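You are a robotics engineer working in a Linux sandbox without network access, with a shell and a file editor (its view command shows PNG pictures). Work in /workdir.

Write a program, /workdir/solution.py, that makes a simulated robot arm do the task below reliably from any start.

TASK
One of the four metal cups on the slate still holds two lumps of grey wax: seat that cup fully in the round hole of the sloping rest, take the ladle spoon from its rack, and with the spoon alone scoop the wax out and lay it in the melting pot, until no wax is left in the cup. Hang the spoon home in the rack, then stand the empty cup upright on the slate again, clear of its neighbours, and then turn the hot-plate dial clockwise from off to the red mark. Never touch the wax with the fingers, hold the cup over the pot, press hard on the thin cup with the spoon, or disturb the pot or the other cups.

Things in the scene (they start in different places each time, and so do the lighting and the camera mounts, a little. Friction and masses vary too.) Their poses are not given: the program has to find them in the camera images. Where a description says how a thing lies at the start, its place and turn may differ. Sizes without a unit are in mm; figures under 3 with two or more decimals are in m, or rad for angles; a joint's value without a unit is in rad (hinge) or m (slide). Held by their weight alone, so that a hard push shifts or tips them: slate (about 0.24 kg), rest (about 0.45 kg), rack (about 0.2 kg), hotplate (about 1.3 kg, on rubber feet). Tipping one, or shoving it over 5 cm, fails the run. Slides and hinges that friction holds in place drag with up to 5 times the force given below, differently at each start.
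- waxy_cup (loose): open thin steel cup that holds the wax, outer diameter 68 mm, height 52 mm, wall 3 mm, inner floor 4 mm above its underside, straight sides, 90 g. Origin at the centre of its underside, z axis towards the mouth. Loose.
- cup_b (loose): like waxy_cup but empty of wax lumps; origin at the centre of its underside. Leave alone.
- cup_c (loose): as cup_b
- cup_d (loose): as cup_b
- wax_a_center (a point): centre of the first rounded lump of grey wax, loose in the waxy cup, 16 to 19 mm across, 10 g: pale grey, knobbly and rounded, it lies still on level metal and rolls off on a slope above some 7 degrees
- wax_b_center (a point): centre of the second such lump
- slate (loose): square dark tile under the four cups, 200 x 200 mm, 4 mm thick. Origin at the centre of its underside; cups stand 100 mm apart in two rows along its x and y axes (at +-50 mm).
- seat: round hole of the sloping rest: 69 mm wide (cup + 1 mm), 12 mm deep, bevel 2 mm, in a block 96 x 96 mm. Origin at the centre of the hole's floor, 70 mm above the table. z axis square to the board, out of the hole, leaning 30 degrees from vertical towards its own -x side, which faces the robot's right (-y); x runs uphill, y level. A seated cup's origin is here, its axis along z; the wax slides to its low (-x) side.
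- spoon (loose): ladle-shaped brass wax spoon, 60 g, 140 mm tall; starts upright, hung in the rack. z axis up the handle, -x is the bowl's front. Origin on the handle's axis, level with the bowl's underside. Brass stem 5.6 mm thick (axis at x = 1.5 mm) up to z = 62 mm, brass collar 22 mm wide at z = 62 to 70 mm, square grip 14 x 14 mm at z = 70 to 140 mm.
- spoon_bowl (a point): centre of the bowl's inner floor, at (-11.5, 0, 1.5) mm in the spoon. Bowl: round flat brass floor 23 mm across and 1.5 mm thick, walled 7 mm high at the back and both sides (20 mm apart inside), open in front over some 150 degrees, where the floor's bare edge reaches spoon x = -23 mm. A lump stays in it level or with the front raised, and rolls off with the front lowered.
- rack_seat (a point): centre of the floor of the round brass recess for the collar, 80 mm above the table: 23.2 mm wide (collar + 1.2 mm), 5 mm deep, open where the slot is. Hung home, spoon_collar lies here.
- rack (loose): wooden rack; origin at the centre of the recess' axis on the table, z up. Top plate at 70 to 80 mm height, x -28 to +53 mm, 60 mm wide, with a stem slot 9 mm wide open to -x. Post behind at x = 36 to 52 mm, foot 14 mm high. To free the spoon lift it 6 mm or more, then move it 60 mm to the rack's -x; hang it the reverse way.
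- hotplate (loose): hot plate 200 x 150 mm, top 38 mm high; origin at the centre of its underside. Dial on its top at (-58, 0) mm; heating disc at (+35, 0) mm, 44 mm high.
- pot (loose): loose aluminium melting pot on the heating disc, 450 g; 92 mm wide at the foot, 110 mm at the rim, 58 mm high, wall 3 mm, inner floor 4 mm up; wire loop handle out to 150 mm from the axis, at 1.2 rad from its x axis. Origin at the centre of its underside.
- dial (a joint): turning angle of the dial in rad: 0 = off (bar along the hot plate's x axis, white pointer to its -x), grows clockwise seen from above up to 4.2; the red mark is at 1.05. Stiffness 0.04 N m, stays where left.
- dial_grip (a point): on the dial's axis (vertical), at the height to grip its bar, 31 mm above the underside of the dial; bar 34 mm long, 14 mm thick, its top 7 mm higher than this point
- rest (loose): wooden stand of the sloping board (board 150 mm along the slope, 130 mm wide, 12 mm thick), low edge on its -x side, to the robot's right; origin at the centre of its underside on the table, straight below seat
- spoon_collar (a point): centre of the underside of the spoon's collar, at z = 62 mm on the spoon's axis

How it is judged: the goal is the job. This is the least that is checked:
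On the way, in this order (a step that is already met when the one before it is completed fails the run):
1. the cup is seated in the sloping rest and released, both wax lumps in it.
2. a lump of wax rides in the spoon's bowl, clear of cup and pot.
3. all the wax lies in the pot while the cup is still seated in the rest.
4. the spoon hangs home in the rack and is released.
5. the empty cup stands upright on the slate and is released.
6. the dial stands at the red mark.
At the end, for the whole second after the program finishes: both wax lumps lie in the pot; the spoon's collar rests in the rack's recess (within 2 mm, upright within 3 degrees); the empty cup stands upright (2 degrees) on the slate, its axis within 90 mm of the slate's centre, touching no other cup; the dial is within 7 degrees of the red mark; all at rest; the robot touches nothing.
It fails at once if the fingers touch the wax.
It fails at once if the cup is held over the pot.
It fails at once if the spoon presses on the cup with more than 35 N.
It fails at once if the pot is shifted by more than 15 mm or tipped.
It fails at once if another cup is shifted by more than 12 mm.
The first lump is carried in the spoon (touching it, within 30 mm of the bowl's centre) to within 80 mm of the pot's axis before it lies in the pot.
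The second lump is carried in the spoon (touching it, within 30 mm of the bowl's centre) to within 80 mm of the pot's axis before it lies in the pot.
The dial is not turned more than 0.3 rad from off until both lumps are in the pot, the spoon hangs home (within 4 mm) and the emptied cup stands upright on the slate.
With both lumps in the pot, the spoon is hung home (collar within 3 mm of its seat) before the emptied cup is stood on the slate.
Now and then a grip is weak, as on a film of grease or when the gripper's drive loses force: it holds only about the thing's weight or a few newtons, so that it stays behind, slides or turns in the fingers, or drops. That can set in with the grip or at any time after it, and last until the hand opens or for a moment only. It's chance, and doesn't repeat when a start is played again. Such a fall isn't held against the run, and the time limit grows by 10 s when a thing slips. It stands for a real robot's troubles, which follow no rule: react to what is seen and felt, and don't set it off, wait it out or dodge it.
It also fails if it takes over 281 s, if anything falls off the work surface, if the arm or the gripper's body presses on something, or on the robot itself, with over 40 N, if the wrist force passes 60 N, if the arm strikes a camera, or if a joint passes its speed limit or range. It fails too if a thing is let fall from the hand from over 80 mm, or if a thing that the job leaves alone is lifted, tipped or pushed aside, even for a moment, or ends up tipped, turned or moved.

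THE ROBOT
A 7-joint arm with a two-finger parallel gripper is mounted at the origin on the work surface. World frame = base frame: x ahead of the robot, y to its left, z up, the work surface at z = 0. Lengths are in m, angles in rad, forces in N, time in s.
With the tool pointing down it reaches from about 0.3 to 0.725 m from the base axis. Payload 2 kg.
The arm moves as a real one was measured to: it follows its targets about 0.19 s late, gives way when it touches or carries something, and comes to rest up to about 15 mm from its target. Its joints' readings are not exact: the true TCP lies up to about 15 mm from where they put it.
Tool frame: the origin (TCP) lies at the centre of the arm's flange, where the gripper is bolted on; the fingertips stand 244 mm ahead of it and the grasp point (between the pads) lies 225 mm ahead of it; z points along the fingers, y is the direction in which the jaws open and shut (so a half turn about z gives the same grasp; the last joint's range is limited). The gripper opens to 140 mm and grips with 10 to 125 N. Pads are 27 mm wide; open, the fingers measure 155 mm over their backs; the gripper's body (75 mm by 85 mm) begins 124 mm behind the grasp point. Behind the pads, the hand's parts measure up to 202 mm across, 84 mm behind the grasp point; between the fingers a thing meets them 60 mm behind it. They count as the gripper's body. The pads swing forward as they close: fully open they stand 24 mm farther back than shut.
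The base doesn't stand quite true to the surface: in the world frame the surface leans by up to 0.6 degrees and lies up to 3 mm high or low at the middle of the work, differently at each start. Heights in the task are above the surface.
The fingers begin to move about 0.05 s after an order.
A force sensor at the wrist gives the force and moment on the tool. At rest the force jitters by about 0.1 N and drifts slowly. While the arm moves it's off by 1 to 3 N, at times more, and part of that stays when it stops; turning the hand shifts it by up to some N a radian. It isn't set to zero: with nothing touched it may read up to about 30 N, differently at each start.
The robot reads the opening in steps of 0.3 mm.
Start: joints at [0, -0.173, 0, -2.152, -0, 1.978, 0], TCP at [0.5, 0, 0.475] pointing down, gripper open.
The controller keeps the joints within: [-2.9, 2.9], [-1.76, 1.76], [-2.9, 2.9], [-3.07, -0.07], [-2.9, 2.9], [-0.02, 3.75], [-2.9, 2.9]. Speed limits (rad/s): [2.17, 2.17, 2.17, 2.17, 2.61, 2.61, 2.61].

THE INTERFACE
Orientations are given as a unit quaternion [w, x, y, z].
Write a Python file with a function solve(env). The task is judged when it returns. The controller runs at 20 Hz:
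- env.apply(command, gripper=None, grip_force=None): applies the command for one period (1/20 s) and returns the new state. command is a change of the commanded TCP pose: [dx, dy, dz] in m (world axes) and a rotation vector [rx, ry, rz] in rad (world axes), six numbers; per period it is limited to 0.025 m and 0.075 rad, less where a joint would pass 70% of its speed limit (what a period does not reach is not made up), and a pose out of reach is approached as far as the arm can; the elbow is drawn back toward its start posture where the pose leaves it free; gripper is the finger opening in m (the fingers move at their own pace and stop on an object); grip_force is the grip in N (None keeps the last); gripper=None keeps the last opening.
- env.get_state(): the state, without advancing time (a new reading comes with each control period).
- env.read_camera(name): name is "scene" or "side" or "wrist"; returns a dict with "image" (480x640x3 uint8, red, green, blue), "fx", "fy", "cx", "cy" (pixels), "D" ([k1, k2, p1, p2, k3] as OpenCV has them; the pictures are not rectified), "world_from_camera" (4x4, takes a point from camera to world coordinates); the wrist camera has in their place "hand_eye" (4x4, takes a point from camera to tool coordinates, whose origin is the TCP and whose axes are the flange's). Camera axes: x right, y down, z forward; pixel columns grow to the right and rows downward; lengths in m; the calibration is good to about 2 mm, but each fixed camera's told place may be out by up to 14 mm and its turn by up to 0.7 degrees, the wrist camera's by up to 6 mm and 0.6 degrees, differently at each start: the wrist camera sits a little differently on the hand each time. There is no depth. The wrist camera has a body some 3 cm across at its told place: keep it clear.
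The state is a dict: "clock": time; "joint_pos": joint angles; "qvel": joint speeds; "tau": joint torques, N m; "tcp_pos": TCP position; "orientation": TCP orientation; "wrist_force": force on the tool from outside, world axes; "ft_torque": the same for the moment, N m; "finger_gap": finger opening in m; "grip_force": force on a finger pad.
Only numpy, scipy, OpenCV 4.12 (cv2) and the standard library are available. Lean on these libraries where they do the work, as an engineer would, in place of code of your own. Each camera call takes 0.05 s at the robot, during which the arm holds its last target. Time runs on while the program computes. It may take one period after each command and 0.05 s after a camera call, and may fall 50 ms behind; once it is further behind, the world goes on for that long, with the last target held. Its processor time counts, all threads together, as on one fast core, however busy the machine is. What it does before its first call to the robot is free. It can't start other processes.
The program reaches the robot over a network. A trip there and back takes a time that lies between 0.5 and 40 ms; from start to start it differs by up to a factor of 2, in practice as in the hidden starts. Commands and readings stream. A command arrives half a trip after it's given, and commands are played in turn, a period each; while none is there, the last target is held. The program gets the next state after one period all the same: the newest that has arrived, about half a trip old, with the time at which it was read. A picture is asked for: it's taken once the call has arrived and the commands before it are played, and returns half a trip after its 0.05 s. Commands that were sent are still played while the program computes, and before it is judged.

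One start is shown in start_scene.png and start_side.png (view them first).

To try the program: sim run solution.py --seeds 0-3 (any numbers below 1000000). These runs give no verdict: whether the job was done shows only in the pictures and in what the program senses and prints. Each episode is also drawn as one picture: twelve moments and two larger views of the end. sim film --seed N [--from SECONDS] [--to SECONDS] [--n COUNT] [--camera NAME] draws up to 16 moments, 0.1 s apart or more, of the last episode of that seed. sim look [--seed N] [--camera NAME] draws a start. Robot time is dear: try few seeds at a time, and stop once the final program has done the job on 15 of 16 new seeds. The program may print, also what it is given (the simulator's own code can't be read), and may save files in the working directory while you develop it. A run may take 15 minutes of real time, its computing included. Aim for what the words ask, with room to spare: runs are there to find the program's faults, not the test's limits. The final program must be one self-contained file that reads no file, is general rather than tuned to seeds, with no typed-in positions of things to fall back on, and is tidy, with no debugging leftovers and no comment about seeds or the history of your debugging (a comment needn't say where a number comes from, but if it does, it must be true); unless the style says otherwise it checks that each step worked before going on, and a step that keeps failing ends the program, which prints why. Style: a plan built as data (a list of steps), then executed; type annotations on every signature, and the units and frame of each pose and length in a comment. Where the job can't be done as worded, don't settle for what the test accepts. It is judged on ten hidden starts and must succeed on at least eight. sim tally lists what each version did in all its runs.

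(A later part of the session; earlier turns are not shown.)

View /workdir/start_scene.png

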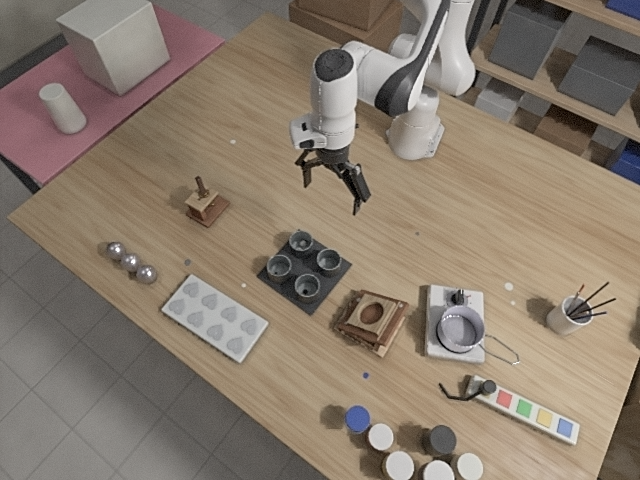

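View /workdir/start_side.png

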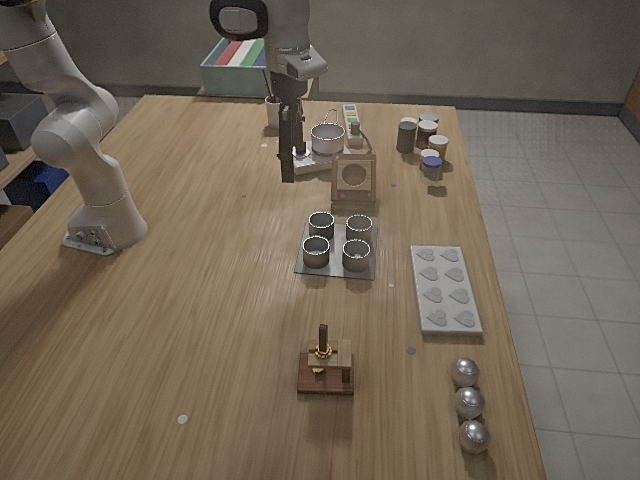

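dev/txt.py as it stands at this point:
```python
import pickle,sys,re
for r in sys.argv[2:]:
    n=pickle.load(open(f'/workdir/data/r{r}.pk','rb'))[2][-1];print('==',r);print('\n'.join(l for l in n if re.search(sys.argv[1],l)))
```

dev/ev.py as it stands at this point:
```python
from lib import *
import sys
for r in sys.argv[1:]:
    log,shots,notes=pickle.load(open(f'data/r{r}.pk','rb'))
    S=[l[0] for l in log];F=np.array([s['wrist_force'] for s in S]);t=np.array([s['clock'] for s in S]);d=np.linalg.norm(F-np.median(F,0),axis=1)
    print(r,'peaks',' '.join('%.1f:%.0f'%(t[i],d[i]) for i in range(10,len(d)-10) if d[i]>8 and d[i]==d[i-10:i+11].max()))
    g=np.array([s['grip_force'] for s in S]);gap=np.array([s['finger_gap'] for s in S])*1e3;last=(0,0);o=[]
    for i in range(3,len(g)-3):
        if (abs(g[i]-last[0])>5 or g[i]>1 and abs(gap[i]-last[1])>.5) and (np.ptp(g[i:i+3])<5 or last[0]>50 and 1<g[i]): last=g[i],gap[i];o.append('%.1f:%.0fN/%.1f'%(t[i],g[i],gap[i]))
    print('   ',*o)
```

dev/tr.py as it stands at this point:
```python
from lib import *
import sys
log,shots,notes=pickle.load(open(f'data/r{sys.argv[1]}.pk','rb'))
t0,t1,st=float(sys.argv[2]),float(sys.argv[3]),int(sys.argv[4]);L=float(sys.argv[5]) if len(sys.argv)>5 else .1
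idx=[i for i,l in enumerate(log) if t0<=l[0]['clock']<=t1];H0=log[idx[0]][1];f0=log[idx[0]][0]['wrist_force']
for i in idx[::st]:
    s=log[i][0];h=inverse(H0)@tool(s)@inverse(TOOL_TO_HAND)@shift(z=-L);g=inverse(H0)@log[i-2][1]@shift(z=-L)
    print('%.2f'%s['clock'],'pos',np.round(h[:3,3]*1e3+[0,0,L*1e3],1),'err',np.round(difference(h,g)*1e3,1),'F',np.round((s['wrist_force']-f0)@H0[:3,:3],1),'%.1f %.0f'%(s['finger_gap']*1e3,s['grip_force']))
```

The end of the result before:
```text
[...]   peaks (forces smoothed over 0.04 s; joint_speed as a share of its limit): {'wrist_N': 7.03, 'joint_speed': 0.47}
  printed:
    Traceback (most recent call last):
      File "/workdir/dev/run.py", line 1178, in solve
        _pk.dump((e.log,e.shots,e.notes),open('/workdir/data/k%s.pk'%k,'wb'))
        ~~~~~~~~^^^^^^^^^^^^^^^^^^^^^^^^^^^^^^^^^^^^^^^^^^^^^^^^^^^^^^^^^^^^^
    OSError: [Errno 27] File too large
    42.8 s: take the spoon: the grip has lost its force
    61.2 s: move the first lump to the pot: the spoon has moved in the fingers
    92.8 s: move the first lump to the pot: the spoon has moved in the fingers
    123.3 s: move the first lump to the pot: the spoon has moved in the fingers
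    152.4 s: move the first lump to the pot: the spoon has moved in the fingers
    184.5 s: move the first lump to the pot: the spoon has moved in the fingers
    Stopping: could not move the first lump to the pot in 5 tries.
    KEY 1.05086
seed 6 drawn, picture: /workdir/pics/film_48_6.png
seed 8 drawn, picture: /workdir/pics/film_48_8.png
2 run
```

```bash
cd /workdir && ls -la data/k* data/r6.pk; python3 dev/txt.py . 6 | awk '$1>55'; python3 dev/ev.py 6; python3 dev/show.py 6; cat dev/show.py
```

View /workdir/pics/film_48_8.png

View /workdir/m2.png

```text
-rw-r--r-- 1 agent agent 41750772 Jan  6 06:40 data/r6.pk
== 6
58.6 handle_height -3.0
60.9 handle_height -3.0
61.0 RACK [ 481.66 -447.72    3.62] yaw 18.5 pitch 0.1 share 0.84
63.8 HELD_SPOON [-0.   -0.17 -0.01] yaw 0.0 pitch -0.9 share 0.78
63.8 STEP move the first lump to the pot
69.1 FILLED_SEAT [579.79 139.45  69.98] yaw 88.2 pitch -1.8 share 0.91
69.1 lumps [-21.    1.5] 0.45 [-13.5 -15. ] 0.34
69.1 HELD_SPOON [ 0.    0.07 -0.02] yaw -0.0 pitch -1.0 share 0.90
73.8 FILLED_SEAT [577.63 141.75  69.29] yaw 88.6 pitch -1.5 share 0.78
73.8 BOWL [578.28 141.97  80.14] yaw 88.2 pitch -2.0 share 1.00
73.8 touch_floor [ -1.88  -0.18 100.31]
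82.5 FILLED_SEAT [579.49 140.69  70.01] yaw 88.5 pitch -1.4 share 0.88
82.5 lumps [-20.    6.5] 0.52 [-1.  13.5] 0.15
82.5 HELD_SPOON [ 0.   -0.   -0.07] yaw -0.0 pitch -1.0 share 0.82
87.2 FILLED_SEAT [577.64 141.94  69.21] yaw 88.6 pitch -1.3 share 0.86
87.2 BOWL [581.59 140.93  79.9 ] yaw 88.5 pitch -1.6 share 0.97
87.2 touch_floor [ -2.13  -0.21 100.14]
90.1 slide_under [-18.94   5.62   4.4 ]
106.6 STEP move the second lump to the pot
109.3 FILLED_SEAT [579.43 140.4   70.33] yaw 88.4 pitch -1.6 share 0.88
109.3 lumps [-7.   3.5] 0.14 [-22.5   6. ] 0.04
109.3 HELD_SPOON [-0.    0.01 -0.  ] yaw -0.0 pitch -1.1 share 0.70
110.2 FILLED_SEAT [579.11 140.85  69.78] yaw 88.3 pitch -1.7 share 0.86
110.2 lumps [-9.5 -4.5] 0.10 [-1.  13.5] 0.08
110.2 HELD_SPOON [ 0.    0.02 -0.06] yaw -0.0 pitch -1.0 share 0.76
111.1 FILLED_SEAT [579.32 140.74  69.87] yaw 88.4 pitch -1.7 share 0.87
111.1 lumps [-6.   2.5] 0.11 [-22.   7.] 0.09
111.1 HELD_SPOON [ 0.    0.04 -0.1 ] yaw -0.0 pitch -1.0 share 0.74
112.0 FILLED_SEAT [579.28 141.02  69.71] yaw 88.3 pitch -1.6 share 0.88
112.0 lumps [-3. 13.] 0.13 [-22.   8.] 0.08
112.0 HELD_SPOON [ 0.    0.03 -0.12] yaw -0.0 pitch -1.0 share 0.76
113.0 FILLED_SEAT [579.21 140.85  69.9 ] yaw 88.3 pitch -1.7 share 0.86
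113.0 lumps [-3. 13.] 0.10 [-5.5 -4.5] 0.08
113.0 HELD_SPOON [0.   0.06 0.1 ] yaw -0.0 pitch -1.1 share 0.82
6 peaks 45.4:11
    19.3:58N/64.8 23.3:22N/66.0 29.3:0N/70.5 36.7:58N/64.8 46.1:0N/68.9 58.2:58N/13.0
from lib import *
import sys
log,shots,notes=pickle.load(open(f'data/r{sys.argv[1]}.pk','rb'))
ims=[draw(View(shots[i][2],cam),[(Model(Edges(**e),b),p)],240,12,f'{t} {n} {sh:.2f}') for n,i,cam,e,b,p,sh,t in [x for x in notes if isinstance(x,tuple)]]
sheet(ims,8)
ims=[]
for i,(t,n,c,s) in enumerate(shots):
    if n=='wrist' and ('lump' in t):
        im=cv2.resize(c['image'][150:330,240:420,::-1],(240,240),interpolation=cv2.INTER_CUBIC);cv2.putText(im,'%d %.1f %s'%(i,s['clock'],t),(4,16),0,.5,(255,0,0),2);ims.append(im)
if ims: sheet(ims,8,'m2.png')
ls: cannot access 'data/k*': No such file or directory
```

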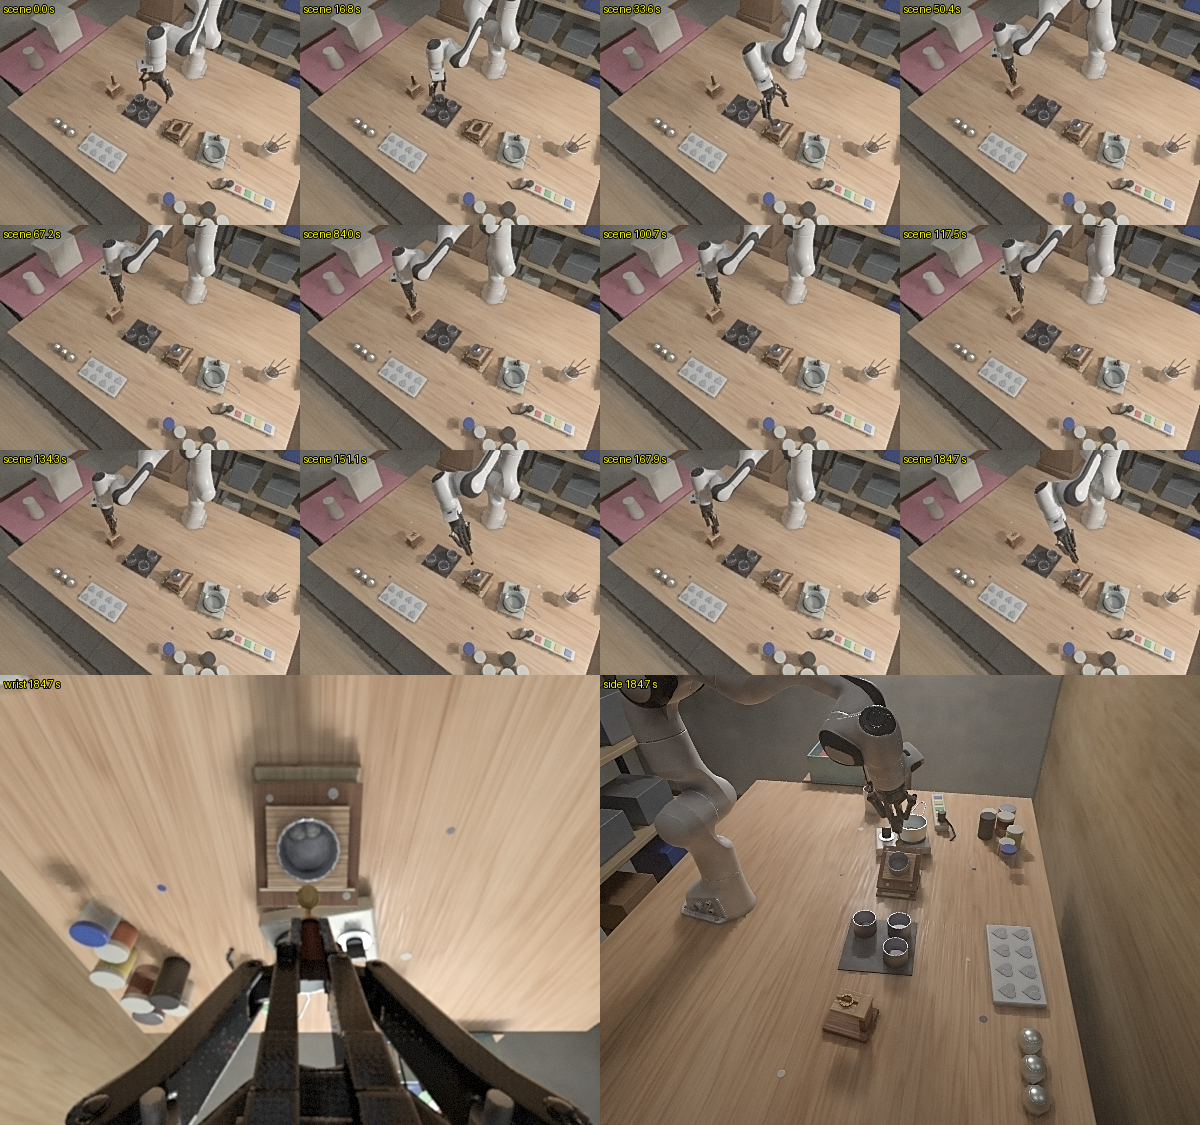

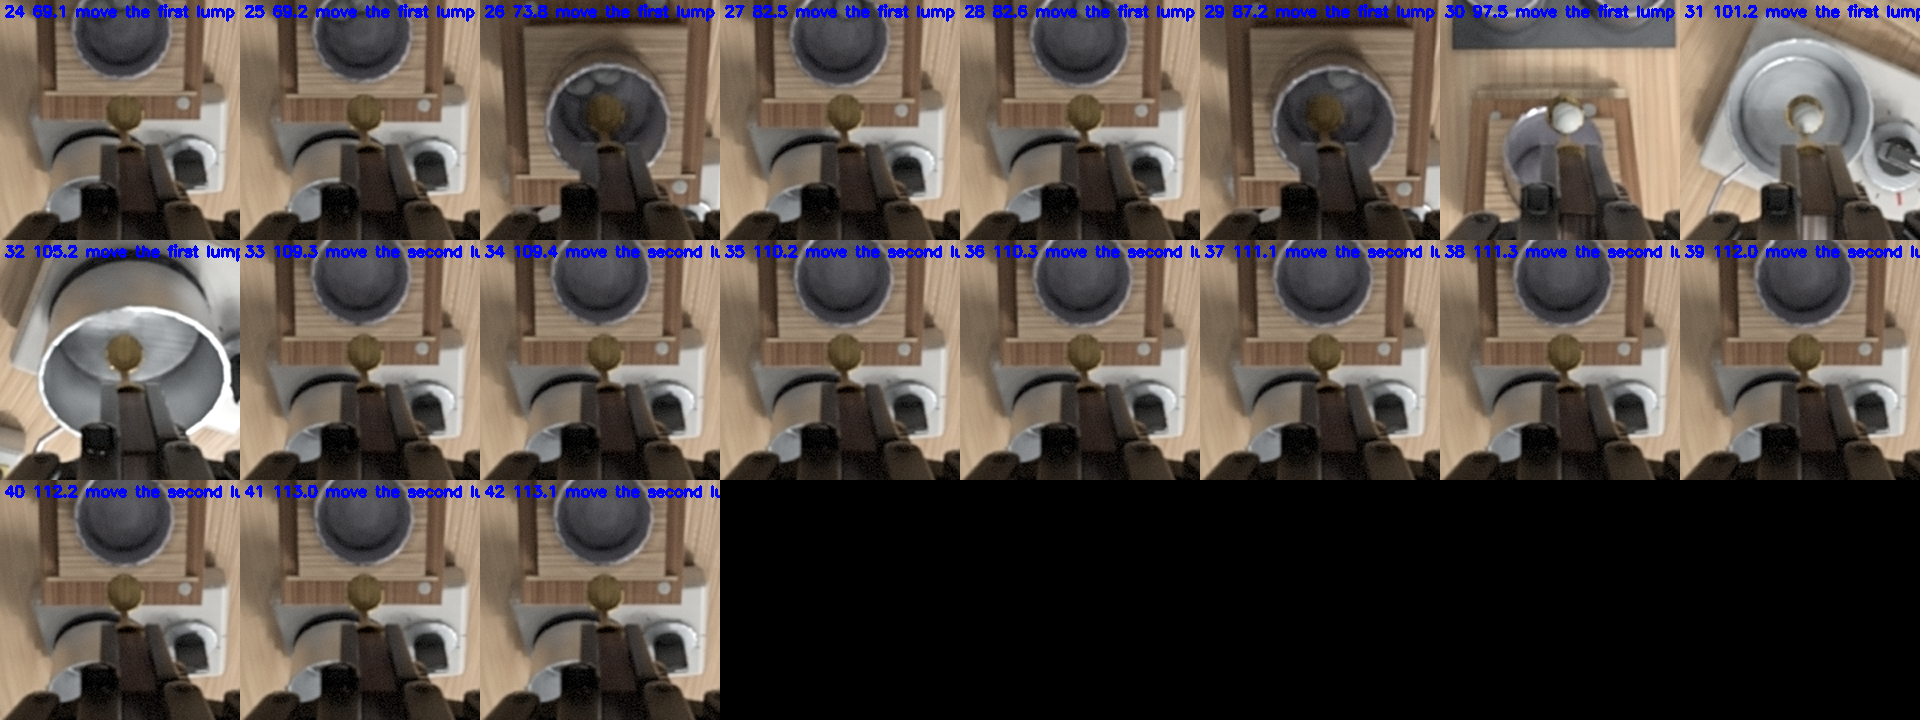

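```bash
cd /workdir && python3 dev/tr.py 6 73.7 80 2 .1; sim film --seed 6 --from 75 --to 81 --n 16 --camera wrist; grep -n "" dev/hooks.py | sed -n 15,20p; ulimit -f
```

```text
73.70 pos [-0.3 -0.1  0.1] err [-0.3 -0.1  0.1 -0.4 -0.2  0.9] F [0. 0. 0.] 13.0 58
73.88 pos [-0.9 -0.3  0.4] err [-0.9 -0.3  0.4 -0.8  0.3  0.2] F [-0.3  0.2 -1.1] 13.0 58
73.97 pos [-0.7 -0.2  0.2] err [-0.6 -0.2  0.2 -0.6  0.1  0.5] F [-0.3  0.3 -0.7] 13.0 58
74.08 pos [-0.7 -0.1  0.1] err [-0.3 -0.5  0.4 -1.6 -0.9 -0.6] F [-0.3  0.2 -0.3] 13.0 58
74.17 pos [-0.7 -0.1  0.1] err [ 0.2 -1.   0.6 -3.2 -2.5 -2.2] F [0.  0.6 0.2] 13.0 58
74.28 pos [-0.8 -0.1  0.1] err [ 0.5 -1.5  1.  -4.5 -3.2 -2.8] F [-0.   0.4  0. ] 13.0 58
74.38 pos [-1.1  0.2  0.1] err [ 0.6 -1.7  1.2 -4.6 -2.3 -1.5] F [-0.4 -0.2 -0.1] 13.0 58
74.47 pos [-1.4  0.9  0.1] err [ 0.5 -1.2  1.3 -3.2 -1.3 -0.2] F [ 0.3 -0.3 -0.3] 13.0 58
74.58 pos [-2.9  2.1  0.5] err [ 0.2 -0.   1.6 -0.7 -0.6 -1.5] F [-0.  -0.2 -1.6] 13.0 58
74.67 pos [-4.5  2.1  0.8] err [-0.2  0.1  1.9 -0.7 -0.4 -4.2] F [-0.5 -0.1 -0.6] 13.0 58
74.78 pos [-5.5  2.2  0.6] err [-0.   0.2  1.6 -0.3 -0.4 -4.4] F [-0.9 -0.4 -1.3] 13.0 58
74.88 pos [-6.3  2.4  0.4] err [ 0.4  0.3  1.3  0.2 -0.4 -3.2] F [-0.5 -0.1 -0.5] 13.0 58
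74.97 pos [-7.6  2.3  0.5] err [ 0.3  0.2  1.4 -0.1 -0.3 -2.2] F [-0.5  0.1 -0.5] 13.0 58
75.08 pos [-9.1  2.3  0.5] err [ 0.   0.2  1.3 -0.  -0.1 -1.2] F [-0.3 -0.3 -0.2] 13.0 58
75.17 pos [-10.3   2.1   0.5] err [-0.   0.1  1.3 -0.2 -0.  -0.5] F [-0.7  0.1 -0.5] 13.0 58
75.28 pos [-11.3   2.    0.6] err [ 0.2 -0.   1.2 -0.3  0.1 -0.7] F [-1.3  0.3 -0.5] 13.0 58
75.38 pos [-12.3   1.9   0.6] err [ 0.4 -0.1  1.2 -0.4  0.2 -0.6] F [-0.4  0.5 -0.3] 13.0 58
75.47 pos [-13.3   1.8   0.6] err [ 0.6 -0.2  1.2 -0.4  0.3  0.6] F [-0.3  0.4  0.1] 13.0 58
75.58 pos [-13.8   1.8   0.7] err [ 1.3 -0.2  1.1 -0.5  0.4  1.8] F [0.6 1.1 0.4] 13.0 58
75.67 pos [-14.2   1.8   0.7] err [ 2.1 -0.2  1.1 -0.5  0.4  2.4] F [1.3 1.1 0.4] 13.0 58
75.78 pos [-14.7   2.1   0.8] err [ 2.8  0.2  1.1  0.4 -0.3  3.2] F [ 0.8  1.4 -0.1] 13.0 58
75.88 pos [-15.7   2.4   0.8] err [ 3.   0.4  1.   1.4 -1.2  4.3] F [2.4 1.6 1.1] 13.0 59
75.97 pos [-16.4   2.4   0.9] err [ 3.5  0.4  1.   1.3 -1.3  5.2] F [3.2 2.1 1.3] 13.0 59
76.08 pos [-16.5   2.4   0.9] err [ 4.5  0.4  1.   1.3 -1.3  5.1] F [3.5 2.2 1.5] 13.0 59
76.17 pos [-16.9   2.4   0.9] err [ 5.3  0.5  0.9  1.4 -1.4  5.5] F [4.4 2.8 2.2] 13.0 59
76.28 pos [-17.3   2.7   0.9] err [ 5.5  0.8  0.9  2.1 -1.9  7.1] F [3.9 2.7 2.1] 13.0 59
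76.38 pos [-17.5   3.1   1. ] err [ 5.4 -0.3  0.9  2.2 -1.9  8.3] F [4.1 2.2 1.2] 13.0 59
76.47 pos [-18.   4.   1.] err [ 4.9 -0.3  1.   2.7 -1.8  7.2] F [3.7 2.1 1. ] 13.0 58
76.58 pos [-19.5   4.2   1.1] err [ 3.4 -0.1  1.1  1.6 -1.   4.9] F [-0.6  0.1 -1.3] 13.0 58
76.67 pos [-22.9   2.9   1.7] err [-0.  -0.5  1.6 -2.3  1.   0.7] F [-0.9  0.5 -1.5] 13.0 58
76.78 pos [-24.3   2.7   1.2] err [-1.5  0.8  1.2 -1.8  0.7 -1.8] F [-0.4  0.5 -1. ] 13.0 58
76.88 pos [-24.2   1.    1.3] err [-1.4  0.5  1.2 -2.8  0.4 -0.9] F [-0.7 -0.  -0.9] 13.0 58
76.97 pos [-24.2  -0.6   1.1] err [-1.3 -0.1  1.1 -2.8  0.4  0.5] F [-1.   0.  -0.4] 13.0 58
77.08 pos [-24.1  -0.8   1.1] err [-1.3 -0.4  1.  -1.5  0.3  1. ] F [-1.1 -0.  -0.5] 13.0 58
77.17 pos [-24.1  -0.8   1.1] err [-1.3 -1.3  1.  -1.5  0.3  0.8] F [-0.8 -0.  -0.1] 13.0 58
77.28 pos [-24.1  -0.7   1. ] err [-1.3 -2.6  1.  -1.4  0.3  0.7] F [-1.  -0.3 -0.2] 13.0 58
77.38 pos [-24.1   0.3   1.1] err [-1.2 -3.   1.  -0.9  0.4  0.4] F [-0.5 -0.8  0.1] 13.0 58
77.47 pos [-23.9   2.    1.1] err [-1.1 -2.3  1.1 -0.1  0.7  0. ] F [-0.4 -0.1 -0.7] 13.0 58
77.58 pos [-23.9   3.2   1.2] err [-1.  -1.1  1.1  0.5  0.9 -0.3] F [-1.   0.4 -0.8] 13.0 58
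77.67 pos [-23.8   3.3   1.2] err [-1.  -0.1  1.1  0.6  1.  -0.3] F [-0.5  0.2 -1. ] 13.0 58
77.78 pos [-23.8   3.1   1.2] err [-0.9  1.2  1.2  0.4  1.  -0.2] F [-0.2 -0.  -1.3] 13.0 58
77.88 pos [-23.8   2.2   1.2] err [-0.9  1.8  1.2 -0.   0.8  0.2] F [-0.6 -0.7 -1. ] 13.0 58
77.97 pos [-23.8   0.7   1.1] err [-1.   1.2  1.1 -0.7  0.5  0.7] F [-1.3  0.2  0.3] 13.0 58
78.08 pos [-23.9  -0.3   1.1] err [-1.   0.1  1.1 -1.2  0.3  0.8] F [-0.5 -0.2 -0.1] 13.0 58
78.17 pos [-23.9  -0.3   1.1] err [-1.  -0.8  1.  -1.3  0.3  0.6] F [-0.6 -0.2 -0.1] 13.0 58
78.28 pos [-23.9  -0.3   1. ] err [-0.1  0.  -0.   0.  -0.  -0.1] F [-0.5 -0.4  0. ] 13.0 58
78.38 pos [-23.9  -0.3   1. ] err [-0.5  0.   0.   0.  -0.  -0. ] F [-0.5 -0.3  0.2] 13.0 58
78.47 pos [-23.9  -0.3   1. ] err [-1.2 -0.   0.1  0.  -0.  -0. ] F [-0.5 -0.3 -0.2] 13.0 58
78.58 pos [-23.8  -0.3   1.1] err [-1.9 -0.1  0.1  0.  -0.   0.1] F [-0.7 -0.2 -0.5] 13.0 58
78.67 pos [-23.4  -0.3   1.1] err [-2.2 -0.1  0.2  0.  -0.1  0.3] F [-0.9 -0.1 -0.3] 13.0 58
78.78 pos [-22.6  -0.3   1. ] err [-1.8 -0.1  0.2  0.  -0.2 -0.4] F [-0.6 -0.  -0.7] 13.0 58
78.88 pos [-22.   -0.4   1.1] err [-1.3 -0.2  0.  -0.2 -0.2 -1.1] F [-0.5  0.4 -0.9] 13.0 58
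78.97 pos [-21.6  -0.8   1.9] err [-1.  -0.6 -0.9 -1.5  0.1 -0.2] F [-0.2 -0.4 -0.9] 13.0 58
79.08 pos [-20.8  -1.5   4.1] err [-0.4 -1.3 -2.1 -3.9  0.5 -0.8] F [-0.8 -0.2 -2. ] 13.0 58
79.17 pos [-20.   -1.1   8.5] err [ 0.1 -0.8 -2.3 -3.   0.6 -1.8] F [-0.   0.8 -2. ] 13.0 58
79.28 pos [-19.4  -0.7  15. ] err [ 0.4 -0.4 -1.4 -1.6  0.4 -1.2] F [-0.9  1.  -0.8] 13.0 58
79.38 pos [-18.9  -0.6  22.6] err [ 0.5 -0.3 -0.4 -0.9 -0.4 -0.2] F [-0.2  0.2 -1.8] 13.0 58
79.47 pos [-18.8  -1.   30.1] err [ 0.1 -0.6  0.  -1.4 -0.6  0.3] F [-1.5  0.2 -1.4] 13.0 58
79.58 pos [-19.   -1.2  37.2] err [-0.5 -0.8 -0.3 -2.   0.6 -0.1] F [ 0.3  0.1 -0.7] 13.0 58
79.67 pos [-18.7  -0.6  44.2] err [-0.6 -0.2 -0.9 -0.5  1.3 -0.8] F [-0.4  0.7 -1.4] 13.0 58
79.78 pos [-17.5   0.1  51.7] err [ 0.   0.5 -0.8  1.1  0.3 -0.7] F [ 0.2  0.4 -1.5] 13.0 58
79.88 pos [-16.5  -0.1  59.5] err [ 0.6  0.4 -0.1  0.9 -1.1  0.1] F [-1.2  0.2 -0.7] 13.0 58
79.97 pos [-16.5  -0.7  66.6] err [ 0.3 -0.1  0.5 -0.6 -0.5  0.6] F [-0.7  0.2 -0.6] 13.0 60
picture: /workdir/pics/part_1_6.png
15:def solve(env):
16:    e=_Env(env);globals()['_E']=e
17:    try: _solve(e)
18:    except Exception: print(_tb.format_exc())
19:    k='%.5f'%e.shots[0][2]['world_from_camera'][0,3];print('KEY',k)
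20:    _pk.dump((e.log,e.shots,e.notes),open('/workdir/data/k%s.pk'%k,'wb'))
unlimited
```

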